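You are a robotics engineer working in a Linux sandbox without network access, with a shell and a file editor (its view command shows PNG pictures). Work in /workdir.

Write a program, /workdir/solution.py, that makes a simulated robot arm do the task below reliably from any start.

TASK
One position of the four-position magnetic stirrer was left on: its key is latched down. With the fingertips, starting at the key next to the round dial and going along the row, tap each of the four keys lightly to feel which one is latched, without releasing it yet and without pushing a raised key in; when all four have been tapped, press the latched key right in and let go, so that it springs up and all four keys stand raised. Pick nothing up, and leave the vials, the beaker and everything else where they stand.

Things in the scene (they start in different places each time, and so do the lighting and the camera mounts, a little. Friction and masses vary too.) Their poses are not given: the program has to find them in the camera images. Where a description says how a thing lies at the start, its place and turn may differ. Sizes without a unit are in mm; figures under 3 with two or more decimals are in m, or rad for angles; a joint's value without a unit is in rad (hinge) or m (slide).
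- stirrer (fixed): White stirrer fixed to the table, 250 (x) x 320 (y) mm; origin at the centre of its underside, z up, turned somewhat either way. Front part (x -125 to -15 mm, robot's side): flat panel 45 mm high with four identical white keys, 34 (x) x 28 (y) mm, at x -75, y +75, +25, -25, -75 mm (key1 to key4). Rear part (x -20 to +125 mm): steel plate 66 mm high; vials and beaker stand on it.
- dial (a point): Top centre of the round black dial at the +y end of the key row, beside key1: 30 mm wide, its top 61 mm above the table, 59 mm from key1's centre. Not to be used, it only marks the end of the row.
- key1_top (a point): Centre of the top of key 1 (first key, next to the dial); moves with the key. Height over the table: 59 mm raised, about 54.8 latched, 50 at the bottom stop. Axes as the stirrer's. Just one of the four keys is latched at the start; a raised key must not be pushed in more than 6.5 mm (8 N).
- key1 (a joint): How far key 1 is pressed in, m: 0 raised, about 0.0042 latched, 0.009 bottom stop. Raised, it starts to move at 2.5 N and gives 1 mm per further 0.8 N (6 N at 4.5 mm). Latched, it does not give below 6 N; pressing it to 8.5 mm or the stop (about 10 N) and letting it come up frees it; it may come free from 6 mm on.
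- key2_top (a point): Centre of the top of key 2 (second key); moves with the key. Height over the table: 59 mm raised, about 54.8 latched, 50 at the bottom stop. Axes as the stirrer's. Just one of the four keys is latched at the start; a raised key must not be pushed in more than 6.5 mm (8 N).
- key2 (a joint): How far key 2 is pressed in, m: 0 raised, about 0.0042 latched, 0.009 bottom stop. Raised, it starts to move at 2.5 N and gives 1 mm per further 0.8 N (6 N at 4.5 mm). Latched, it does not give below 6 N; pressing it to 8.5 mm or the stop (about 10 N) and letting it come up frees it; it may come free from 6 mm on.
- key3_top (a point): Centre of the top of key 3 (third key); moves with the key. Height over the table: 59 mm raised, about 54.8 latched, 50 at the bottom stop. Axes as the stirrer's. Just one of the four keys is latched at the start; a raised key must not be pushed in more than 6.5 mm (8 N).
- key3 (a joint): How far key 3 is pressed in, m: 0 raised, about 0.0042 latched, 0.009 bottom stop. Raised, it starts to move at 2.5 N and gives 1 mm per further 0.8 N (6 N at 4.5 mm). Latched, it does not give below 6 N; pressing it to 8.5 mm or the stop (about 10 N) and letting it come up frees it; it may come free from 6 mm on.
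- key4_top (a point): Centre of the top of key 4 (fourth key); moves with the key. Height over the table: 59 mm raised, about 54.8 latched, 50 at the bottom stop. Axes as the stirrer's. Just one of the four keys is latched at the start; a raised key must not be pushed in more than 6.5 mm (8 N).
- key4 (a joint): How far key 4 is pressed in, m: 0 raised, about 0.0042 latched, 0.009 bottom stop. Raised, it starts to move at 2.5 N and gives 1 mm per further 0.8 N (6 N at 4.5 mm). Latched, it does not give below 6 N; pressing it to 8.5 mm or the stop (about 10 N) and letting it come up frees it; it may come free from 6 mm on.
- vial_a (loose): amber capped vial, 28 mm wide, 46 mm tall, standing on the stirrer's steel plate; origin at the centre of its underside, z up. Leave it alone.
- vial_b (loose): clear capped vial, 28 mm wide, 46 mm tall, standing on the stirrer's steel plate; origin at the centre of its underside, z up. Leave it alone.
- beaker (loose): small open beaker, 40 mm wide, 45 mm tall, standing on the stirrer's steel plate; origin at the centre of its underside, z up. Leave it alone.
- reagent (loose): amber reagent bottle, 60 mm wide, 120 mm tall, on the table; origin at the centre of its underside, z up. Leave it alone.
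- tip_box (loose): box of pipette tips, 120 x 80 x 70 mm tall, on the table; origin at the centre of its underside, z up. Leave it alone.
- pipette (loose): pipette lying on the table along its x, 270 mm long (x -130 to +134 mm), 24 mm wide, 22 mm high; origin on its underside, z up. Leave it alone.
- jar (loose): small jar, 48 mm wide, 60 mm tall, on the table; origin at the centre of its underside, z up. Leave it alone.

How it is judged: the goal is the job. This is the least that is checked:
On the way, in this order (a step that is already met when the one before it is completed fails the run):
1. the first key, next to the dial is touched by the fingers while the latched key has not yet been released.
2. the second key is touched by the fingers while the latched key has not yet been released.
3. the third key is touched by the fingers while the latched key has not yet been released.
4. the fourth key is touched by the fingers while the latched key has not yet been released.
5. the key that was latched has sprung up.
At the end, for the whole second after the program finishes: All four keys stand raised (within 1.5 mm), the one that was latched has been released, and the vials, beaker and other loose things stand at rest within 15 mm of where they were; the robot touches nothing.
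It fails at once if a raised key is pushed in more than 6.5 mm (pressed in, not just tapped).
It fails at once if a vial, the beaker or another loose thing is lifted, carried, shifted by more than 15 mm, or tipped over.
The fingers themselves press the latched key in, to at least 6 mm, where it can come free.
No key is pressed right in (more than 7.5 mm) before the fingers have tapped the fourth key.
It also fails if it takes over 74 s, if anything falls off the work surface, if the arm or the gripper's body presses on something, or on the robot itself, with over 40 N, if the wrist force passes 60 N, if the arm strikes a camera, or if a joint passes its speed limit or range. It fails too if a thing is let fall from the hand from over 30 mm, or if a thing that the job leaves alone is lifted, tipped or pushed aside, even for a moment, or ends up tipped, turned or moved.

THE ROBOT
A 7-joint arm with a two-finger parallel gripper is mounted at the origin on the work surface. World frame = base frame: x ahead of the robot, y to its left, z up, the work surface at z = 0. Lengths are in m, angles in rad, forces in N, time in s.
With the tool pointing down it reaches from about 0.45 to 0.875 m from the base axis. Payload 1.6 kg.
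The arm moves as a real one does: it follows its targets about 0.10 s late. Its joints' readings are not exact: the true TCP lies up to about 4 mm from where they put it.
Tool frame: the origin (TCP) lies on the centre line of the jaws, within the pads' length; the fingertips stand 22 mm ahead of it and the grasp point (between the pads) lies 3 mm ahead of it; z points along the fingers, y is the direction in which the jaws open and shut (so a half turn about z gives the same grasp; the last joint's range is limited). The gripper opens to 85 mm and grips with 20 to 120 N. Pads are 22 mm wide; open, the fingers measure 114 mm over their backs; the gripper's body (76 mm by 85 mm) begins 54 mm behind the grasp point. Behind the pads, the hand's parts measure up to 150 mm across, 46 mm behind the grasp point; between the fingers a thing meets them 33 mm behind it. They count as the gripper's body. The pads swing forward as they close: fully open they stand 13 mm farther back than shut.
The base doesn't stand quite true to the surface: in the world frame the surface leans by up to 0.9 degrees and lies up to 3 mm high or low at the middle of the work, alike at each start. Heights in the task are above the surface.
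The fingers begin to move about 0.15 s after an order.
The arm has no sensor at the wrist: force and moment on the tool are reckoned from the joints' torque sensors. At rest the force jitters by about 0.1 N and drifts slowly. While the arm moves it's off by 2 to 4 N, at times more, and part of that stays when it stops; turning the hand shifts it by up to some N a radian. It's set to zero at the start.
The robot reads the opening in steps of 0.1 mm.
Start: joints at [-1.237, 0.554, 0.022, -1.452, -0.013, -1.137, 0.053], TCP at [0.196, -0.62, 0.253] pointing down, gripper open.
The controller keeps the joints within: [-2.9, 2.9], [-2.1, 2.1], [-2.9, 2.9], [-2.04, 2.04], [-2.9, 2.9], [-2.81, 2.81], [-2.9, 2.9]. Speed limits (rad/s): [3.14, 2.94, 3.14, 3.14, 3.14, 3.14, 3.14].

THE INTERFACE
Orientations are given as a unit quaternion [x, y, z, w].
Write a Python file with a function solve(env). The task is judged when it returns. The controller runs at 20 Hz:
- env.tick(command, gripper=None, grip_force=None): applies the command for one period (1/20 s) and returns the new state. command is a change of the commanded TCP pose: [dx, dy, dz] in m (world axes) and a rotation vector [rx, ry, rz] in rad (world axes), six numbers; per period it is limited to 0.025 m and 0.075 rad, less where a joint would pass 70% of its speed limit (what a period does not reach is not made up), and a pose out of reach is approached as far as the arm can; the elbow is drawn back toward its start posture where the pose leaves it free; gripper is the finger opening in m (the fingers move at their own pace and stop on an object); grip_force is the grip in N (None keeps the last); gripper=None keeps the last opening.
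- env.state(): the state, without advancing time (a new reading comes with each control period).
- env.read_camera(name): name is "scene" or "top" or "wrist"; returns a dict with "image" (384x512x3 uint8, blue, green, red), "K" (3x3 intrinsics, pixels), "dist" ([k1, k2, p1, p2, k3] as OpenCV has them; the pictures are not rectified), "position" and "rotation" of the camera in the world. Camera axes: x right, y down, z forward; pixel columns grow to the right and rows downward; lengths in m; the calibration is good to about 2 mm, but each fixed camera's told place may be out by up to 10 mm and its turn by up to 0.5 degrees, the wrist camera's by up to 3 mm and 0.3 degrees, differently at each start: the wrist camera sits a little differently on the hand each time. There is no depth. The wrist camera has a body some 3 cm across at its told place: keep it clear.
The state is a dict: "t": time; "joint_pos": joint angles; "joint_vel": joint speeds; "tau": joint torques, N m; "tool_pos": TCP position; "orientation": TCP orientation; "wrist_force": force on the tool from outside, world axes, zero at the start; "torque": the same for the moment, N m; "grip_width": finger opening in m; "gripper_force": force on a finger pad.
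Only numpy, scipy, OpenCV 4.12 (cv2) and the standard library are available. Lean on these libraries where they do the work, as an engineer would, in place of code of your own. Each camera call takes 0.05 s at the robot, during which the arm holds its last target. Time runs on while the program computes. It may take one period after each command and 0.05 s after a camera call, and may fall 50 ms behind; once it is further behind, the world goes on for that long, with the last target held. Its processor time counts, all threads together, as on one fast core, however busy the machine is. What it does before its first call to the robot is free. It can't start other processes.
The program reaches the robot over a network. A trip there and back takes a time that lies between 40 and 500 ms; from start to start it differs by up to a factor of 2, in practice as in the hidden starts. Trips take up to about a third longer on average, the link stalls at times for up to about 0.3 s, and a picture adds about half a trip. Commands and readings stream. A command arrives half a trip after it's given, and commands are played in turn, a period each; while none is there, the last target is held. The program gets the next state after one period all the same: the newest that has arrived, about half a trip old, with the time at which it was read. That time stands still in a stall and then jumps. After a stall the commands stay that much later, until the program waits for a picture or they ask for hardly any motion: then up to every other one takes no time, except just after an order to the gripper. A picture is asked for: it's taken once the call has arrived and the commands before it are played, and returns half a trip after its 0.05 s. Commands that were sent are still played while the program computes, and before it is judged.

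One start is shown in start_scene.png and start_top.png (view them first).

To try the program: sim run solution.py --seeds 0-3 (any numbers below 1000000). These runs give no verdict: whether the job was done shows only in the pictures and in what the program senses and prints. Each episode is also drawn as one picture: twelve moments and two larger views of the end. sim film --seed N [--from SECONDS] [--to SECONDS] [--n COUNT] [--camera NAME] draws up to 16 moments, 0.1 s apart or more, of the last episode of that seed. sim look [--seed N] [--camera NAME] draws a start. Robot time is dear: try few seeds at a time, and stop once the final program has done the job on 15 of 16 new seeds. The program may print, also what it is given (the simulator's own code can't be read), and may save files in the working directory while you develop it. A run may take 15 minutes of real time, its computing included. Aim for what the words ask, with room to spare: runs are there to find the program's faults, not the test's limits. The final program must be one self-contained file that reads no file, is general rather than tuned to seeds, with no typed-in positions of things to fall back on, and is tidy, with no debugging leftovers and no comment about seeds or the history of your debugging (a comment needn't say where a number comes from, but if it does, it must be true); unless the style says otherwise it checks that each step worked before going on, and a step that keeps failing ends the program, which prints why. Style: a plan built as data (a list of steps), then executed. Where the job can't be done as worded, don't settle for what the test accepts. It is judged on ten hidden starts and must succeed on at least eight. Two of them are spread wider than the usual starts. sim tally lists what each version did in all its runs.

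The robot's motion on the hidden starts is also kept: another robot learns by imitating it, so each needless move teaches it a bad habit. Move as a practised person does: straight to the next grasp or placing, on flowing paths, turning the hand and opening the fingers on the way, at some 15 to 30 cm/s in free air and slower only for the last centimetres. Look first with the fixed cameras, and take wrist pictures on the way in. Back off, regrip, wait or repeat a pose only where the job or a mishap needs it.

View /workdir/start_scene.png

View /workdir/start_top.png

```bash
cd /workdir; ls -la; sim --help; sim run --help; sim look --help; sim film --help; python3 -V; nproc
```

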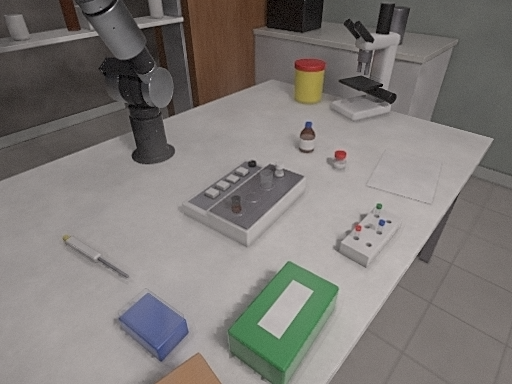

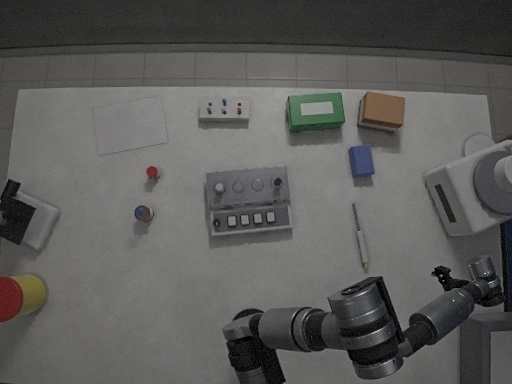

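```text
total 540
drwxr-xr-x  3 agent agent   4096 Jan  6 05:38 .
drwxr-xr-x 23 root  root    4096 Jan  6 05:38 ..
drwxr-xr-x  2 agent agent   4096 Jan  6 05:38 pics
-rw-r--r--  1 agent agent 276927 Jan  1  1970 start_scene.png
-rw-r--r--  1 agent agent 259663 Jan  1  1970 start_top.png
usage: sim [-h] {run,look,film,tally} ...

positional arguments:
  {run,look,film,tally}

options:
  -h, --help            show this help message and exit
usage: sim run [-h] [--seeds SEEDS] [--film] program

positional arguments:
  program

options:
  -h, --help     show this help message and exit
  --seeds SEEDS
  --film
usage: sim look [-h] [--seed SEED] [--camera CAMERA]

options:
  -h, --help       show this help message and exit
  --seed SEED
  --camera CAMERA
usage: sim film [-h] [--seed SEED] [--from START] [--to STOP] [--n N]
                [--camera CAMERA]

options:
  -h, --help       show this help message and exit
  --seed SEED
  --from START
  --to STOP
  --n N
  --camera CAMERA
Python 3.13.15
4
```

```bash
cd /workdir; mkdir -p dev; cat > dev/cap.py <<'E'
import numpy as np, cv2, pickle, time
def solve(env):
    s=env.state(); print(s)
    d={n:env.read_camera(n) for n in ("top","scene","wrist")}
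    d['state']=s
    for n in ("top","scene","wrist"):
        print(n,{k:np.round(v,4).tolist() for k,v in d[n].items() if k!='image'})
    print(env.state()['t'])
    pickle.dump(d,open('/workdir/dev/cap_%d.pkl'%(time.time()*1000),'wb'))
E
sim run dev/cap.py --seeds 0-1; ls dev pics; for s in 2 3 4 5 6 7; do sim look --seed $s --camera top; done
```

```text
seed 0: ran (1.92 s)
  peaks (forces smoothed over 0.04 s; joint_speed as a share of its limit): {'wrist_N': 0.02, 'joint_speed': 0.0}
  printed:
    {'t': 0.0, 'joint_pos': array([-1.23679206,  0.55437468,  0.02247799, -1.45252968, -0.01292051,
           -1.13658248,  0.05281017]), 'joint_vel': array([-6.16708586e-04, -4.53946163e-04, -6.50800860e-04,  2.38501742e-04,
            2.88596931e-04,  5.74823318e-04,  5.44743137e-05]), 'tau': array([-2.92268140e-01, -4.11573232e+01, -1.79380290e+00,  1.26667459e+01,
           -5.52086726e-01, -1.11729407e-02,  4.81682528e-03]), 'tool_pos': array([ 0.19559812, -0.61936014,  0.25243896]), 'orientation': array([ 8.06594182e-01, -5.91104946e-01, -6.98497085e-04, -5.29172015e-04]), 'wrist_force': array([0., 0., 0.]), 'torque': array([-0.00159075, -0.00102896, -0.00239274]), 'gripper_force': 0.0, 'grip_width': 0.085359}
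    top {'K': [[363.4654, 0.0, 252.6993], [0.0, 363.4654, 190.9978], [0.0, 0.0, 1.0]], 'dist': [-0.1045, 0.0, 0.0, 0.0, 0.0], 'position': [0.3281, -0.0061, 1.417], 'rotation': [-0.7012, 0.7084, -0.0567, 0.0569]}
    scene {'K': [[328.8241, 0.0, 255.1833], [0.0, 328.8241, 190.9217], [0.0, 0.0, 1.0]], 'dist': [-0.021, 0.0, 0.0, 0.0, 0.0], 'position': [1.0756, -0.5687, 0.6599], 'rotation': [0.8294, 0.3345, -0.1628, -0.4168]}
    wrist {'K': [[419.1273, 0.0, 254.2007], [0.0, 419.1273, 189.3861], [0.0, 0.0, 1.0]], 'dist': [-0.1526, 0.0, 0.0, 0.0, 0.0], 'position': [0.205, -0.7028, 0.3725], 'rotation': [-0.1508, 0.975, 0.1614, -0.0248]}
    0.5583
seed 1: ran (1.9 s)
  peaks (forces smoothed over 0.04 s; joint_speed as a share of its limit): {'wrist_N': 0.02, 'joint_speed': 0.0}
  printed:
    {'t': 0.0, 'joint_pos': array([-1.23678562,  0.55438059,  0.022469  , -1.45253609, -0.01291869,
           -1.13656543,  0.05279743]), 'joint_vel': array([-0.00053028, -0.00023444,  0.00047685,  0.00074982,  0.00036279,
            0.00012618,  0.00022381]), 'tau': array([-2.91563585e-01, -4.11520807e+01, -1.79128261e+00,  1.26729866e+01,
           -5.47416723e-01, -9.15943174e-03,  4.73474095e-03]), 'tool_pos': array([ 0.19559813, -0.61936125,  0.2524331 ]), 'orientation': array([ 8.06597389e-01, -5.91100574e-01, -6.97358629e-04, -5.26701161e-04]), 'wrist_force': array([0., 0., 0.]), 'torque': array([ 0.00236118, -0.00540228,  0.00159832]), 'gripper_force': 0.0, 'grip_width': 0.085359}
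    top {'K': [[363.4654, 0.0, 252.6993], [0.0, 363.4654, 190.9978], [0.0, 0.0, 1.0]], 'dist': [-0.1045, 0.0, 0.0, 0.0, 0.0], 'position': [0.3055, 0.006, 1.4348], 'rotation': [-0.6973, 0.7118, -0.0567, 0.0621]}
    scene {'K': [[328.8241, 0.0, 255.1833], [0.0, 328.8241, 190.9217], [0.0, 0.0, 1.0]], 'dist': [-0.021, 0.0, 0.0, 0.0, 0.0], 'position': [1.0804, -0.5888, 0.6177], 'rotation': [0.8232, 0.3259, -0.1628, -0.4355]}
    wrist {'K': [[419.1273, 0.0, 254.2007], [0.0, 419.1273, 189.3861], [0.0, 0.0, 1.0]], 'dist': [-0.1526, 0.0, 0.0, 0.0, 0.0], 'position': [0.205, -0.7028, 0.3725], 'rotation': [-0.1508, 0.975, 0.1614, -0.0248]}
    0.55
2 run
dev:
cap.py
cap_1799213943761.pkl
cap_1799213943831.pkl

pics:
picture: /workdir/pics/look_1.png
picture: /workdir/pics/look_2.png
picture: /workdir/pics/look_3.png
picture: /workdir/pics/look_4.png
picture: /workdir/pics/look_5.png
picture: /workdir/pics/look_6.png
```

```bash
cd /workdir; cat > dev/m.py <<'E'
import cv2,numpy as np,pickle,glob
ims=[cv2.imread(f'pics/look_{i}.png') for i in range(1,7)]
print(ims[0].shape)
cv2.imwrite('dev/a.png',np.vstack([np.hstack(ims[:3]),np.hstack(ims[3:])]))
r=[]
for f in sorted(glob.glob('dev/cap_*.pkl')):
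    d=pickle.load(open(f,'rb'))
    r.append(np.hstack([cv2.resize(d['top']['image'][140:268,180:340],None,fx=4,fy=4,interpolation=cv2.INTER_CUBIC),cv2.resize(d['scene']['image'][130:258,170:330],None,fx=4,fy=4,interpolation=cv2.INTER_CUBIC),cv2.resize(d['wrist']['image'],(683,512))]))
cv2.imwrite('dev/b.png',np.vstack(r))
E
python3 dev/m.py
```

View /workdir/dev/a.png

View /workdir/dev/b.png

```text
(384, 512, 3)
```

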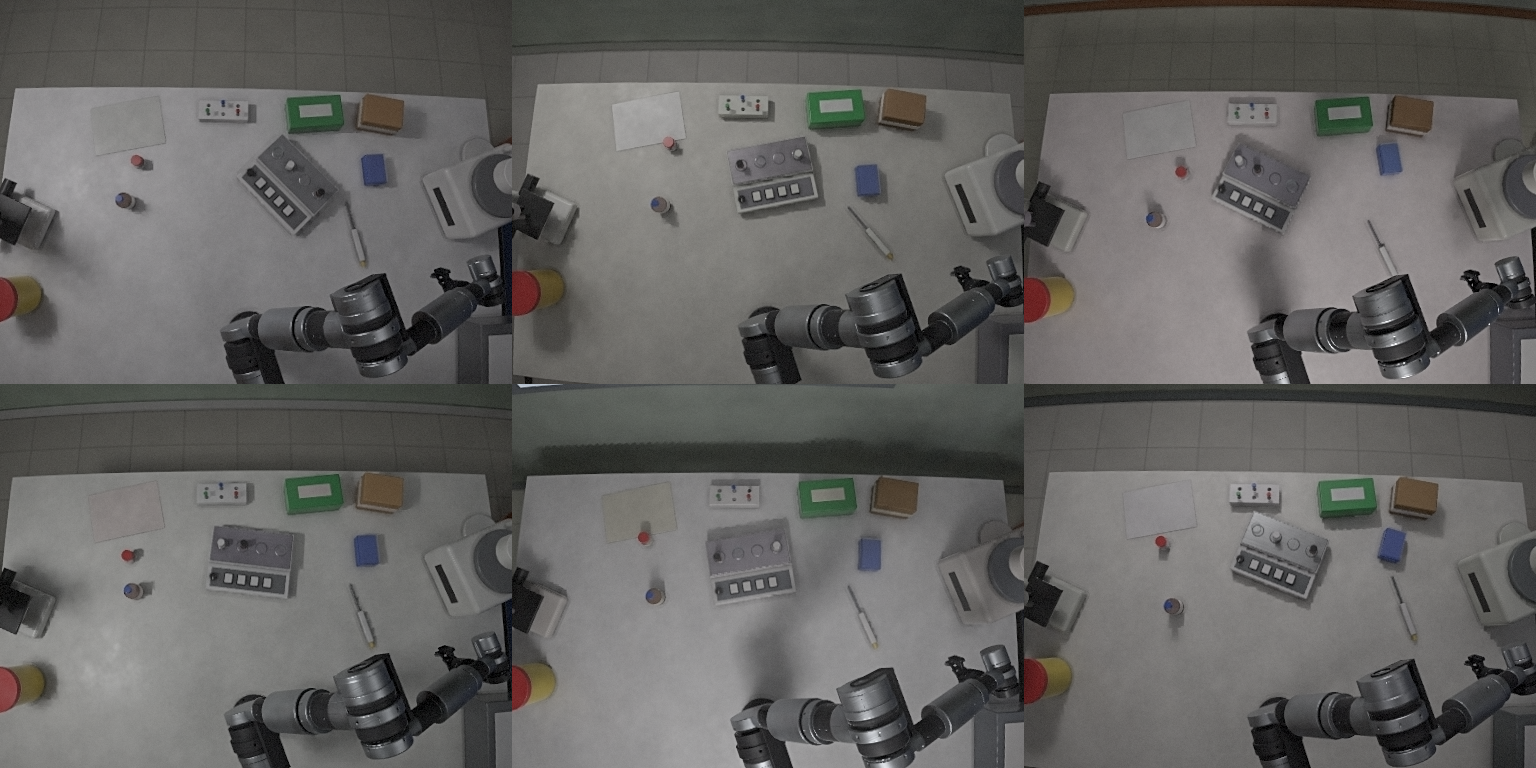

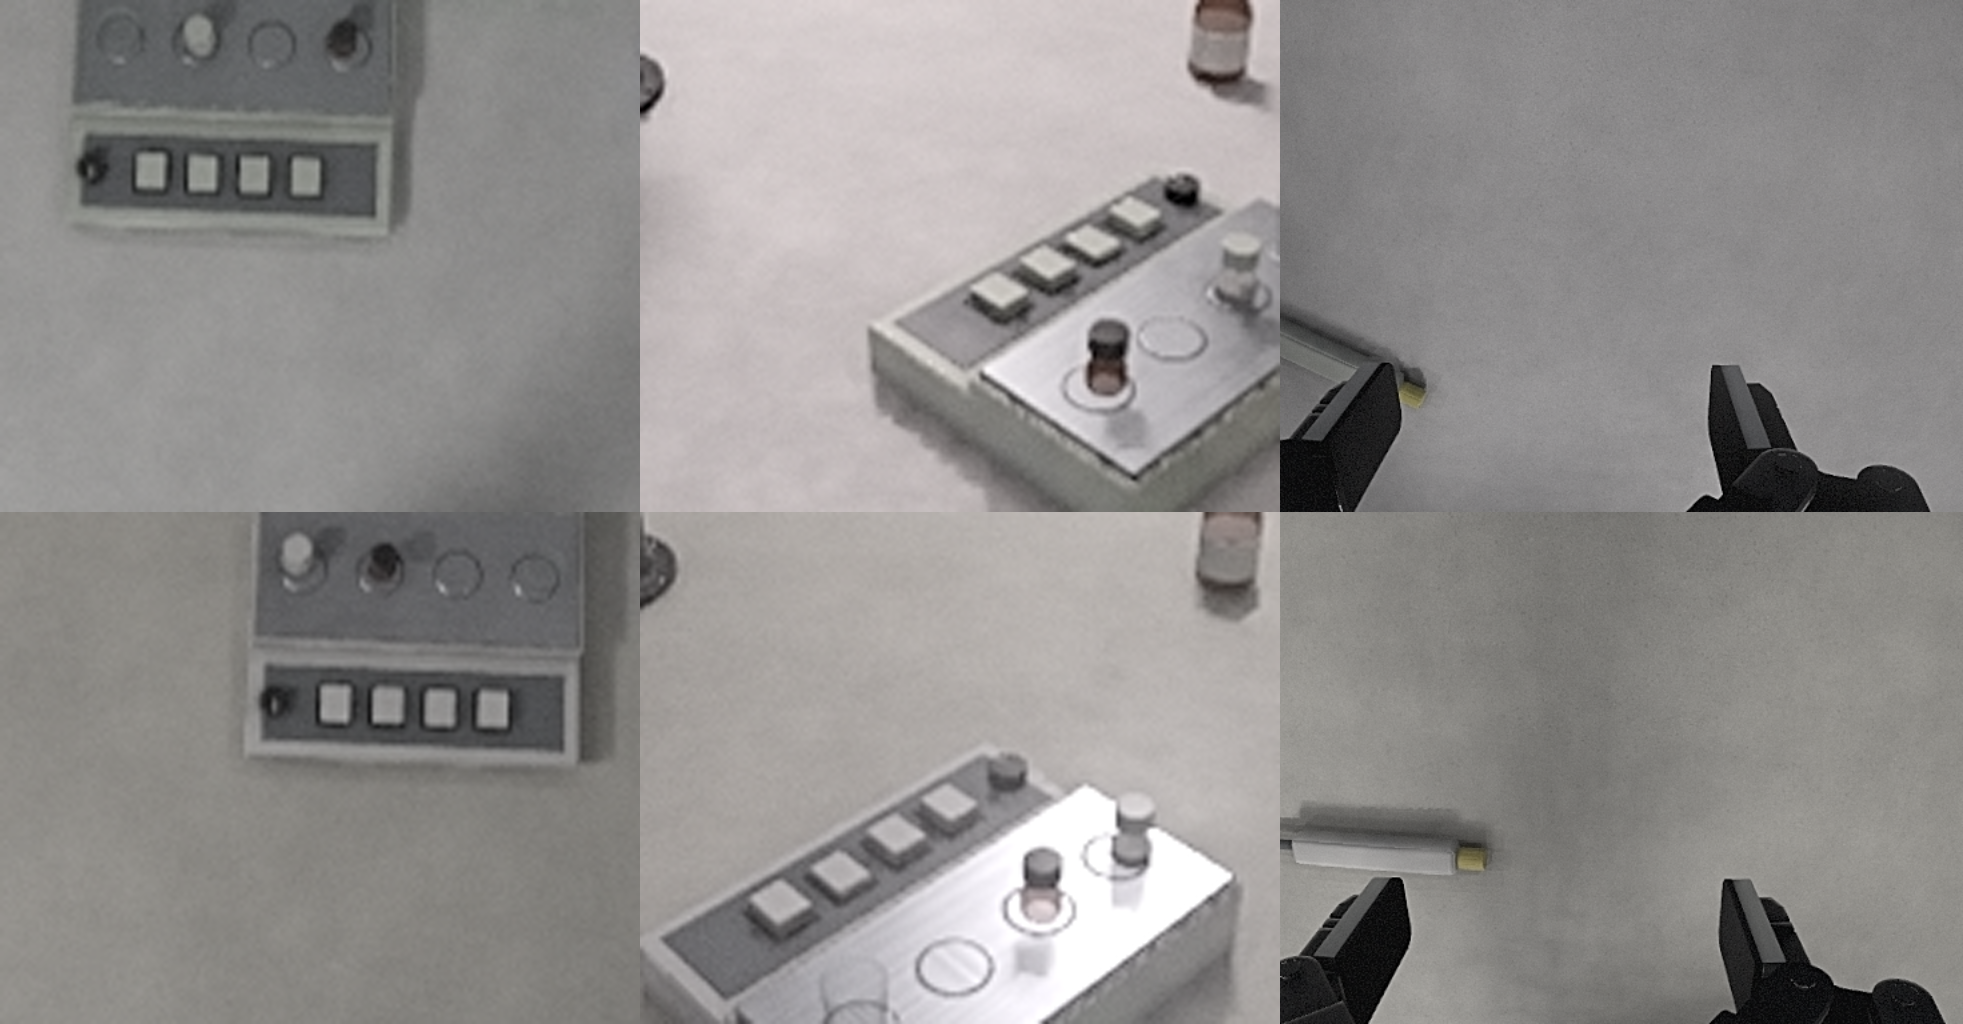

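```bash
cd /workdir; cat > dev/base.py <<'E'
import cv2
import numpy as np
from scipy.spatial.transform import Rotation

cv2.setNumThreads(1)
DT=0.05
KEY_SIZE = np.array([0.034, 0.028])
KEY_Y = np.array([0.075, 0.025, -0.025, -0.075])
KEY_TOP=0.059
DIAL_Y=0.134
TIP=0.022

def project(shot, points):
    local = Rotation.from_quat(shot["rotation"]).inv().apply(np.reshape(points,(-1,3)) - shot["position"])
    x=local[:,:2]/local[:,2:]
    k1,k2,p1,p2,k3=shot['dist']
    r2=(x**2).sum(1,keepdims=True)
    x=x*(1+k1*r2+k2*r2**2+k3*r2**3)
    K=np.asarray(shot['K'])
    return x@K[:2,:2].T+K[:2,2]

def row_template(cell):
    f=4
    x=(np.arange(15*f)-(15*f-1)/2)*cell/f
    y=(np.arange(75*f)-(75*f-1)/2)*cell/f
    X,Y=np.meshgrid(x,y)
    t=np.full(X.shape,0.35,np.float32)
    for ky in KEY_Y:
        t[(abs(X)<.021)&(abs(Y-ky)<.018)]=0.1
        t[(abs(X)<.017)&(abs(Y-ky)<.014)]=1
    t[np.hypot(X,Y-DIAL_Y)<.015]=0
    return cv2.resize(t,None,fx=1/f,fy=1/f,interpolation=cv2.INTER_AREA)[12:]

def find_row(shot):
    cell=.004
    xs=np.arange(.25,1.0,cell); ys=np.arange(-.55,.55,cell)
    X,Y=np.meshgrid(xs,ys)
    uv=project(shot,np.stack([X,Y,np.full_like(X,KEY_TOP)],-1)).reshape(*X.shape,2).astype(np.float32)
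    g=cv2.cvtColor(shot['image'],cv2.COLOR_BGR2GRAY).astype(np.float32)
    plan=cv2.remap(g,uv,None,cv2.INTER_LINEAR,borderMode=cv2.BORDER_REPLICATE)
    T=row_template(cell)
    n=320; res=[]
    for yaw in np.radians(np.arange(-90,91,3)):
        c,s=np.cos(yaw),np.sin(yaw)
        R=np.array([[c,-s],[s,c]])
        M=np.c_[R,np.array(plan.shape[::-1])/2-R@[n/2,n/2]]
        w=cv2.warpAffine(plan,M,(n,n),flags=cv2.INTER_LINEAR|cv2.WARP_INVERSE_MAP,borderValue=float(plan.mean()))
        _,sc,_,loc=cv2.minMaxLoc(cv2.matchTemplate(w,T,cv2.TM_CCOEFF_NORMED))
        p=M@[loc[0]+7,loc[1]+25,1]*cell+[xs[0],ys[0]]
        res.append((sc,p,yaw))
    res.sort(key=lambda r:-r[0])
    return res
E
cat > dev/t1.py <<'E'
import sys,pickle,glob,time; sys.path.insert(0,'dev')
from base import *
ds=[pickle.load(open(f,'rb'))['top'] for f in sorted(glob.glob('dev/cap_*.pkl'))]
ds+=[dict(ds[0],image=cv2.imread(f'pics/look_{i}.png')) for i in range(1,7)]
for d in ds:
    t=time.time(); r=find_row(d); t=time.time()-t
    o=[q for q in r if np.linalg.norm(q[1]-r[0][1])>.03]
    print(round(t,2),r[0][0],r[0][1],np.degrees(r[0][2]),o[0][:2])
E
python3 dev/t1.py
```

```text
0.11 0.8962908983230591 [0.57384493 0.07483214] -3.0000000000000004 (0.4805247485637665, array([0.64270852, 0.07925166]))
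0.11 0.8661440014839172 [ 0.55938323 -0.12468442] -3.0000000000000004 (0.5053759813308716, array([ 0.586, -0.048]))
0.11 0.8833285570144653 [ 0.51779091 -0.06513672] -48.00000000000001 (0.47546806931495667, array([ 0.63671669, -0.10813488]))
0.11 0.872348964214325 [ 0.53700989 -0.02624423] 9.0 (0.4590328335762024, array([ 0.61868901, -0.10782648]))
0.11 0.8581095933914185 [0.49265456 0.10834664] -27.0 (0.4657247066497803, array([0.806, 0.024]))
0.11 0.8888652920722961 [0.52110032 0.0351576 ] -6.000000000000001 (0.4949570596218109, array([0.338, 0.532]))
0.11 0.8996280431747437 [0.50286415 0.06149441] 9.0 (0.46870923042297363, array([0.56603944, 0.14844774]))
0.11 0.8668561577796936 [0.55657055 0.03091198] -24.000000000000004 (0.45457664132118225, array([0.74347998, 0.4600418 ]))
```

```bash
cd /workdir; cat > dev/e1_body.py <<'E'
import pickle,time
def down(yaw): return Rotation.from_euler('z',yaw)*Rotation.from_euler('x',np.pi)
def solve(env):
    log=[];shots=[]
    s=env.state(); P=[s['tool_pos'].copy(),Rotation.from_quat(s['orientation'])]
    def go(p,R=None):
        R=P[1] if R is None else R
        s=env.tick(np.r_[p-P[0],(R*P[1].inv()).as_rotvec()],gripper=0.0,grip_force=40)
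        P[0]=np.array(p);P[1]=R; log.append(dict(s,cmd=P[0].copy())); return s
    def line(p,T):
        a=P[0].copy();n=int(T/DT)
        for i in range(1,n+1):
            u=i/n; go(a+(p-a)*(3*u*u-2*u**3))
    def hold(T):
        for i in range(int(T/DT)): go(P[0])
    top=env.read_camera('top'); shots.append(top)
    sc,c,yaw=find_row(top)[0]; print(sc,c,yaw)
    ey=np.array([-np.sin(yaw),np.cos(yaw)])
    g=np.r_[c+ey*.03,KEY_TOP+TIP+.09]
    a=P[0].copy();R0=P[1];dr=(down(yaw)*R0.inv()).as_rotvec()
    r0,r1=np.hypot(*a[:2]),np.hypot(*g[:2]);t0,t1=np.arctan2(a[1],a[0]),np.arctan2(g[1],g[0])
    n=70
    for i in range(1,n+1):
        u=i/n;u=3*u*u-2*u**3
        r=r0+(r1-r0)*u;t=t0+(t1-t0)*u
        go(np.array([r*np.cos(t),r*np.sin(t),a[2]+(g[2]-a[2])*u*u]),Rotation.from_rotvec(dr*u)*R0)
    shots.append(env.read_camera('wrist'));hold(.6);shots.append(env.read_camera('wrist'))
    line(np.r_[c+ey*.075,KEY_TOP+TIP+.045],.8);hold(.5)
    shots.append(env.read_camera('wrist'))
    for v in (.003,.006,.012):
        for i in range(int(.012/v/DT)): go(P[0]-[0,0,v*DT])
        hold(.7)
        line(P[0]+[0,0,.012],.4)
        line(P[0]+np.r_[-ey*.05,0],.6)
        hold(.3)
    shots.append(env.read_camera('wrist'))
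    pickle.dump((log,shots),open('/workdir/dev/e1_%d.pkl'%(time.time()*1000),'wb'))
E
cat dev/base.py dev/e1_body.py > dev/e1.py; sim run dev/e1.py --seeds 2,4 || sim run dev/e1.py --seeds 2-3; python3 -c "import matplotlib; print(matplotlib.__version__)"
```

```text
seed 2: ran (20.37 s, 0.05 s of it while the program computed)
  peaks (forces smoothed over 0.04 s; joint_speed as a share of its limit): {'wrist_N': 0.8, 'joint_speed': 0.15}
  printed:
    0.8980095386505127 [ 0.53549033 -0.08485281] -0.7853981633974483
seed 4: ran (20.57 s, 0.06 s of it while the program computed)
  peaks (forces smoothed over 0.04 s; joint_speed as a share of its limit): {'wrist_N': 0.8, 'joint_speed': 0.19}
  printed:
    0.8732292056083679 [0.49265456 0.10834664] -0.47123889803846897
seed 2 drawn, picture: /workdir/pics/film_4_2.png
seed 4 drawn, picture: /workdir/pics/film_4_4.png
2 run
Traceback (most recent call last):
  File "<string>", line 1, in <module>
    import matplotlib; print(matplotlib.__version__)
    ^^^^^^^^^^^^^^^^^
ModuleNotFoundError: No module named 'matplotlib'
```

```bash
cd /workdir; cat > dev/plot.py <<'E'
import cv2,numpy as np
def plot(panels,W=1800,H=300):
    out=[]
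    for title,series in panels:
        im=np.full((H,W,3),255,np.uint8)
        xs=np.concatenate([s[0] for s in series]);ys=np.concatenate([s[1] for s in series])
        x0,x1,y0,y1=xs.min(),xs.max(),ys.min(),ys.max()
        f=lambda x,y:np.c_[50+(np.asarray(x)-x0)/(x1-x0)*(W-60),H-20-(np.asarray(y)-y0)/(y1-y0+1e-9)*(H-35)].astype(np.int32)
        def ticks(a,b,n):
            r=(b-a)/n;m=10**np.floor(np.log10(r));st=min(k*m for k in(1,2,5,10) if k*m>=r);return np.arange(np.ceil(a/st)*st,b,st)
        for y in ticks(y0,y1,10):
            p=f([x0,x1],[y,y]);cv2.polylines(im,[p],0,(220,)*3);cv2.putText(im,'%g'%round(y,4),(0,p[0,1]),0,.4,(0,0,0))
        for x in ticks(x0,x1,25):
            p=f([x,x],[y0,y1]);cv2.polylines(im,[p],0,(220,)*3);cv2.putText(im,'%g'%round(x,4),(p[0,0],H-5),0,.4,(0,0,0))
        for s,c in zip(series,[(0,0,255),(0,150,0),(255,0,0),(0,0,0),(200,0,200)]):
            cv2.polylines(im,[f(*s)],0,c,1,cv2.LINE_AA)
        cv2.putText(im,title,(60,14),0,.5,(0,0,0));out.append(im)
    return np.vstack(out)
E
cat > dev/t2.py <<'E'
import sys,pickle,glob; sys.path.insert(0,'dev')
from plot import *
P=[];I=[]
for f in sorted(glob.glob('dev/e1_*.pkl')):
    log,shots=pickle.load(open(f,'rb'))
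    g=lambda k:np.array([l[k] for l in log])
    t=g('t');F=g('wrist_force');m=t>4
    P+=[('F',[(t[m],F[m,i]) for i in range(3)]),('z',[(t[m],g('tool_pos')[m,2]*1e3),(t[m],g('cmd')[m,2]*1e3)])]
    print(log[-1]['tool_pos']-log[-1]['cmd'],log[-1]['grip_width'])
    I.append(np.hstack([s['image'] for s in shots[1:]]))
    for s in shots[1:]: print(s['position'])
cv2.imwrite('dev/a.png',plot(P));cv2.imwrite('dev/b.png',np.vstack(I))
E
python3 dev/t2.py
```

View /workdir/dev/a.png

View /workdir/dev/b.png

View /workdir/pics/film_4_2.png

```text
[ 0.00043161 -0.00186773  0.00190856] 0.0
[0.57283657 0.08161598 0.29312694]
[0.5720792  0.08291369 0.29214909]
[0.59263358 0.12289028 0.2479514 ]
[ 0.52448205 -0.0112874   0.24782063]
[ 2.32874720e-05 -1.16745779e-03  1.34736664e-03] 0.0
[ 0.60341341 -0.13514199  0.2927327 ]
[ 0.60325716 -0.13358938  0.29210783]
[ 0.63517514 -0.10194126  0.24776873]
[ 0.52891884 -0.20849408  0.2477334 ]
```

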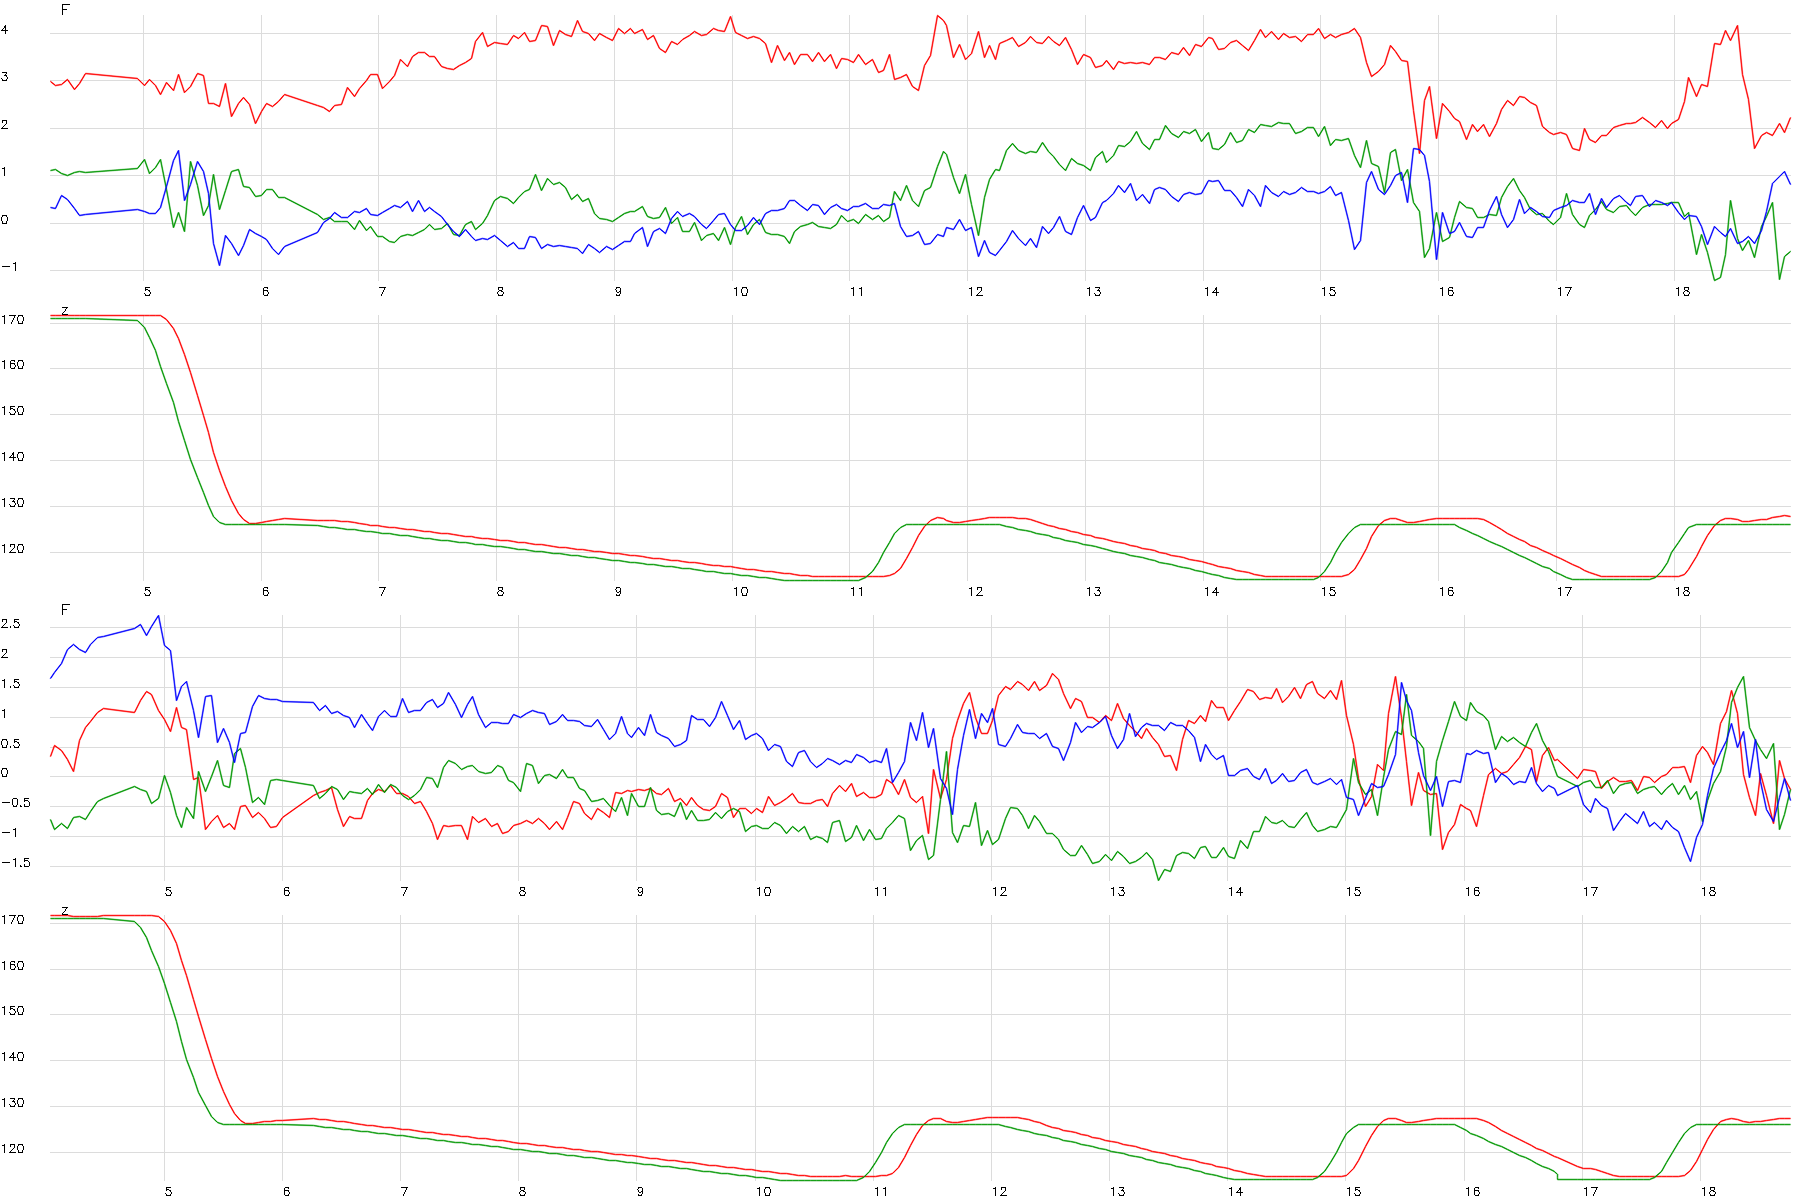

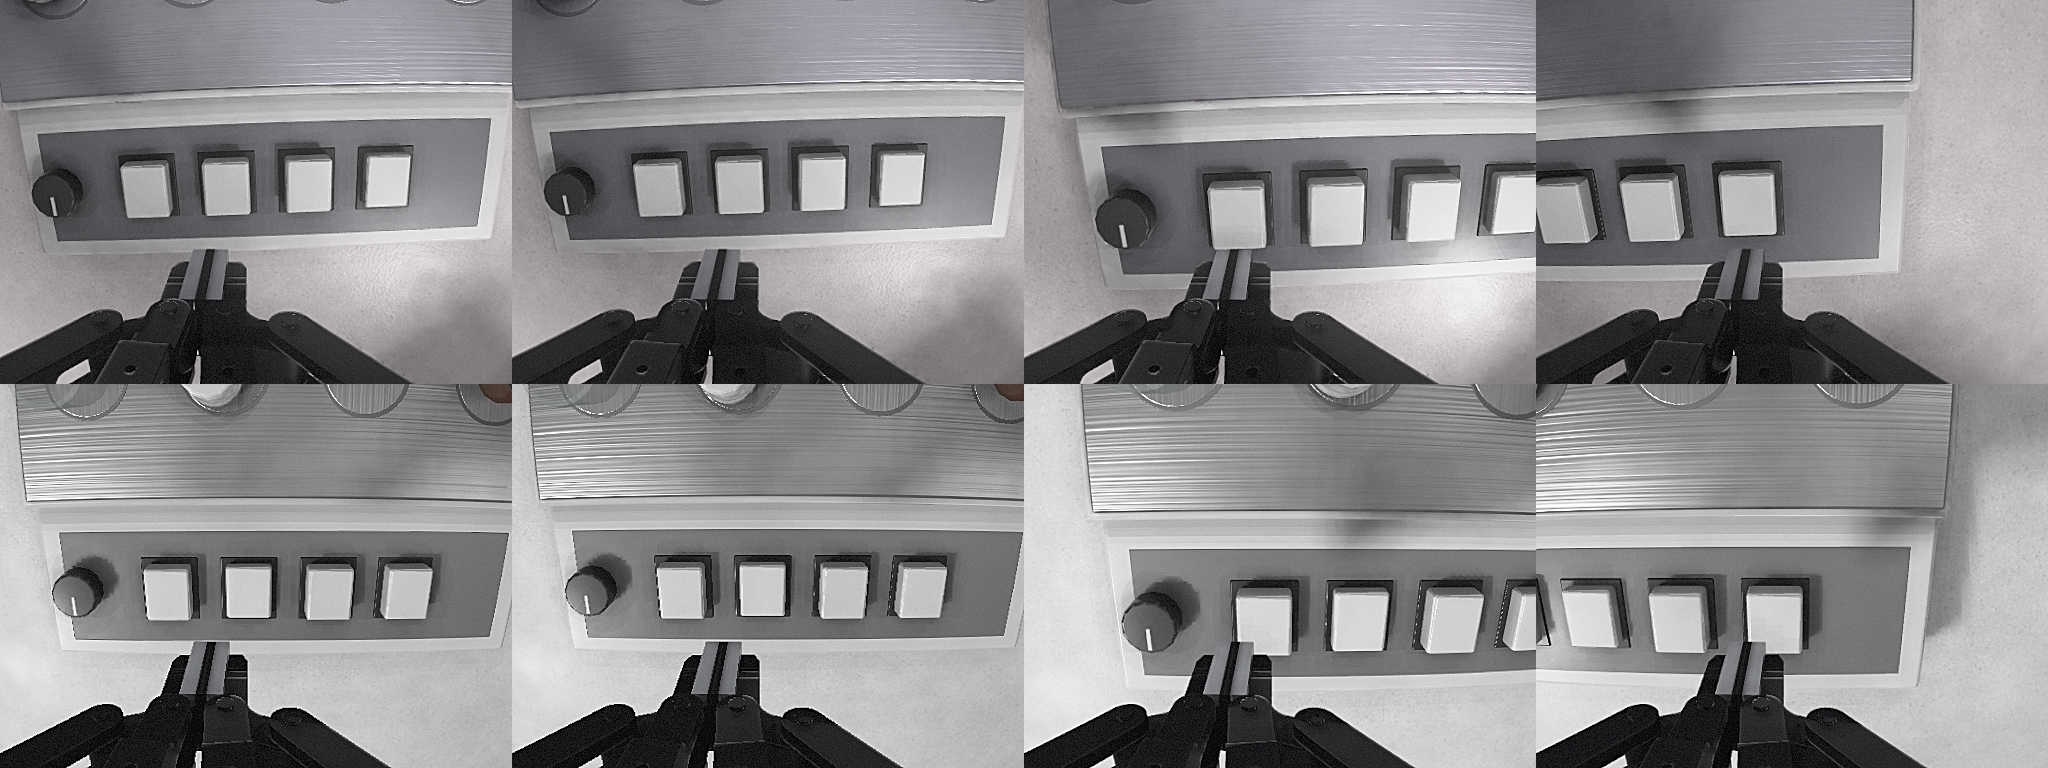

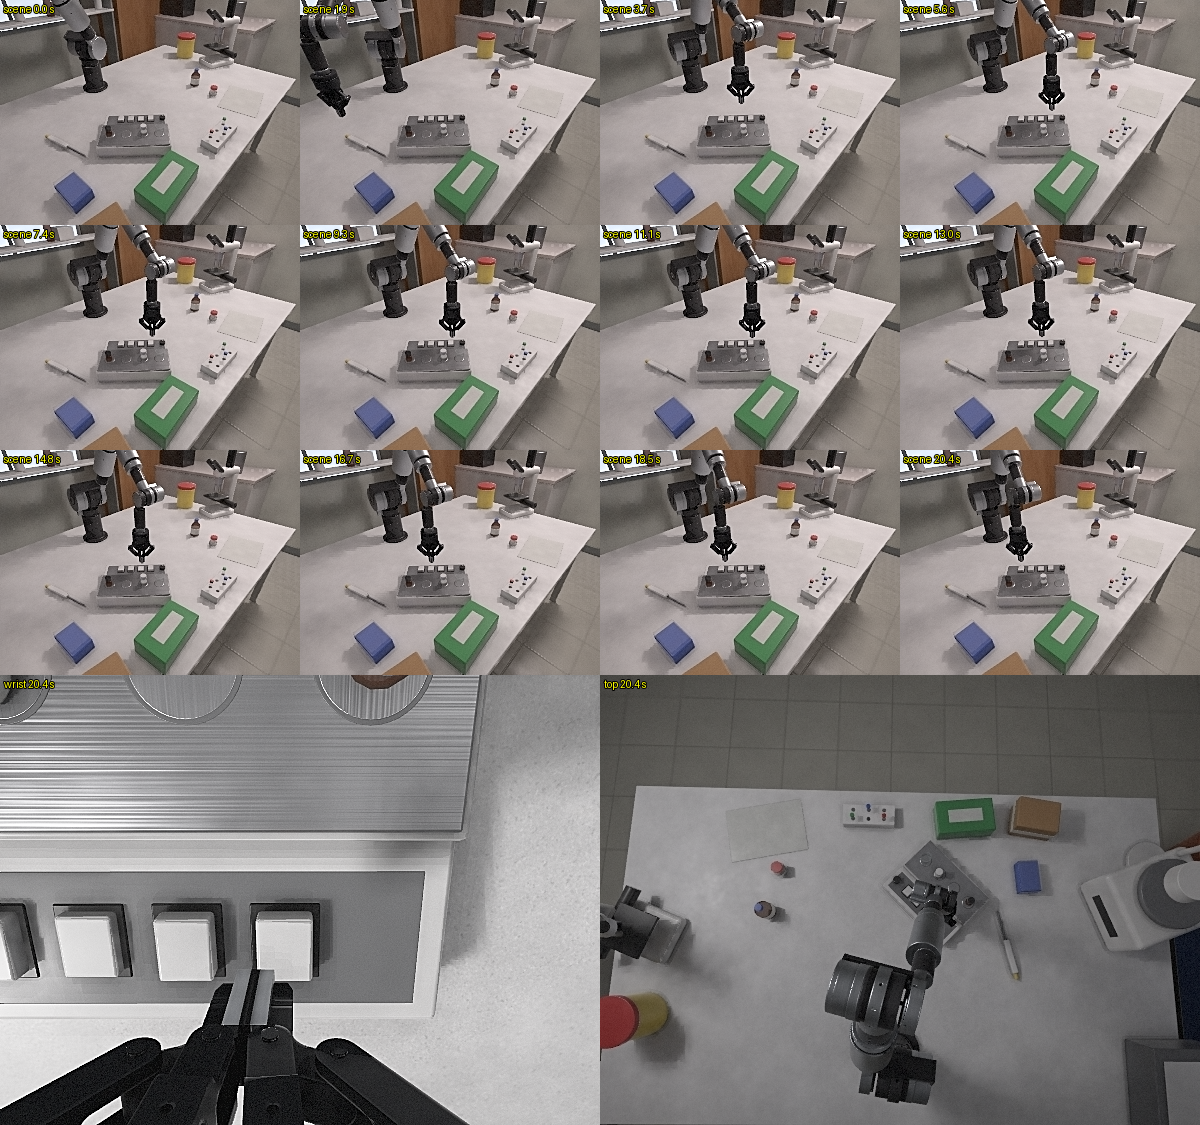

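```bash
cd /workdir; cat > dev/t3.py <<'E'
import sys,pickle,glob,cv2,numpy as np
I=[]
for f in sorted(glob.glob('dev/e1_*.pkl')):
    log,shots=pickle.load(open(f,'rb'))
    I.append(cv2.resize(shots[1]['image'][135:290,20:460],None,fx=4,fy=4,interpolation=cv2.INTER_CUBIC))
cv2.imwrite('dev/b.png',np.vstack(I))
E
python3 dev/t3.py
```

View /workdir/dev/b.png

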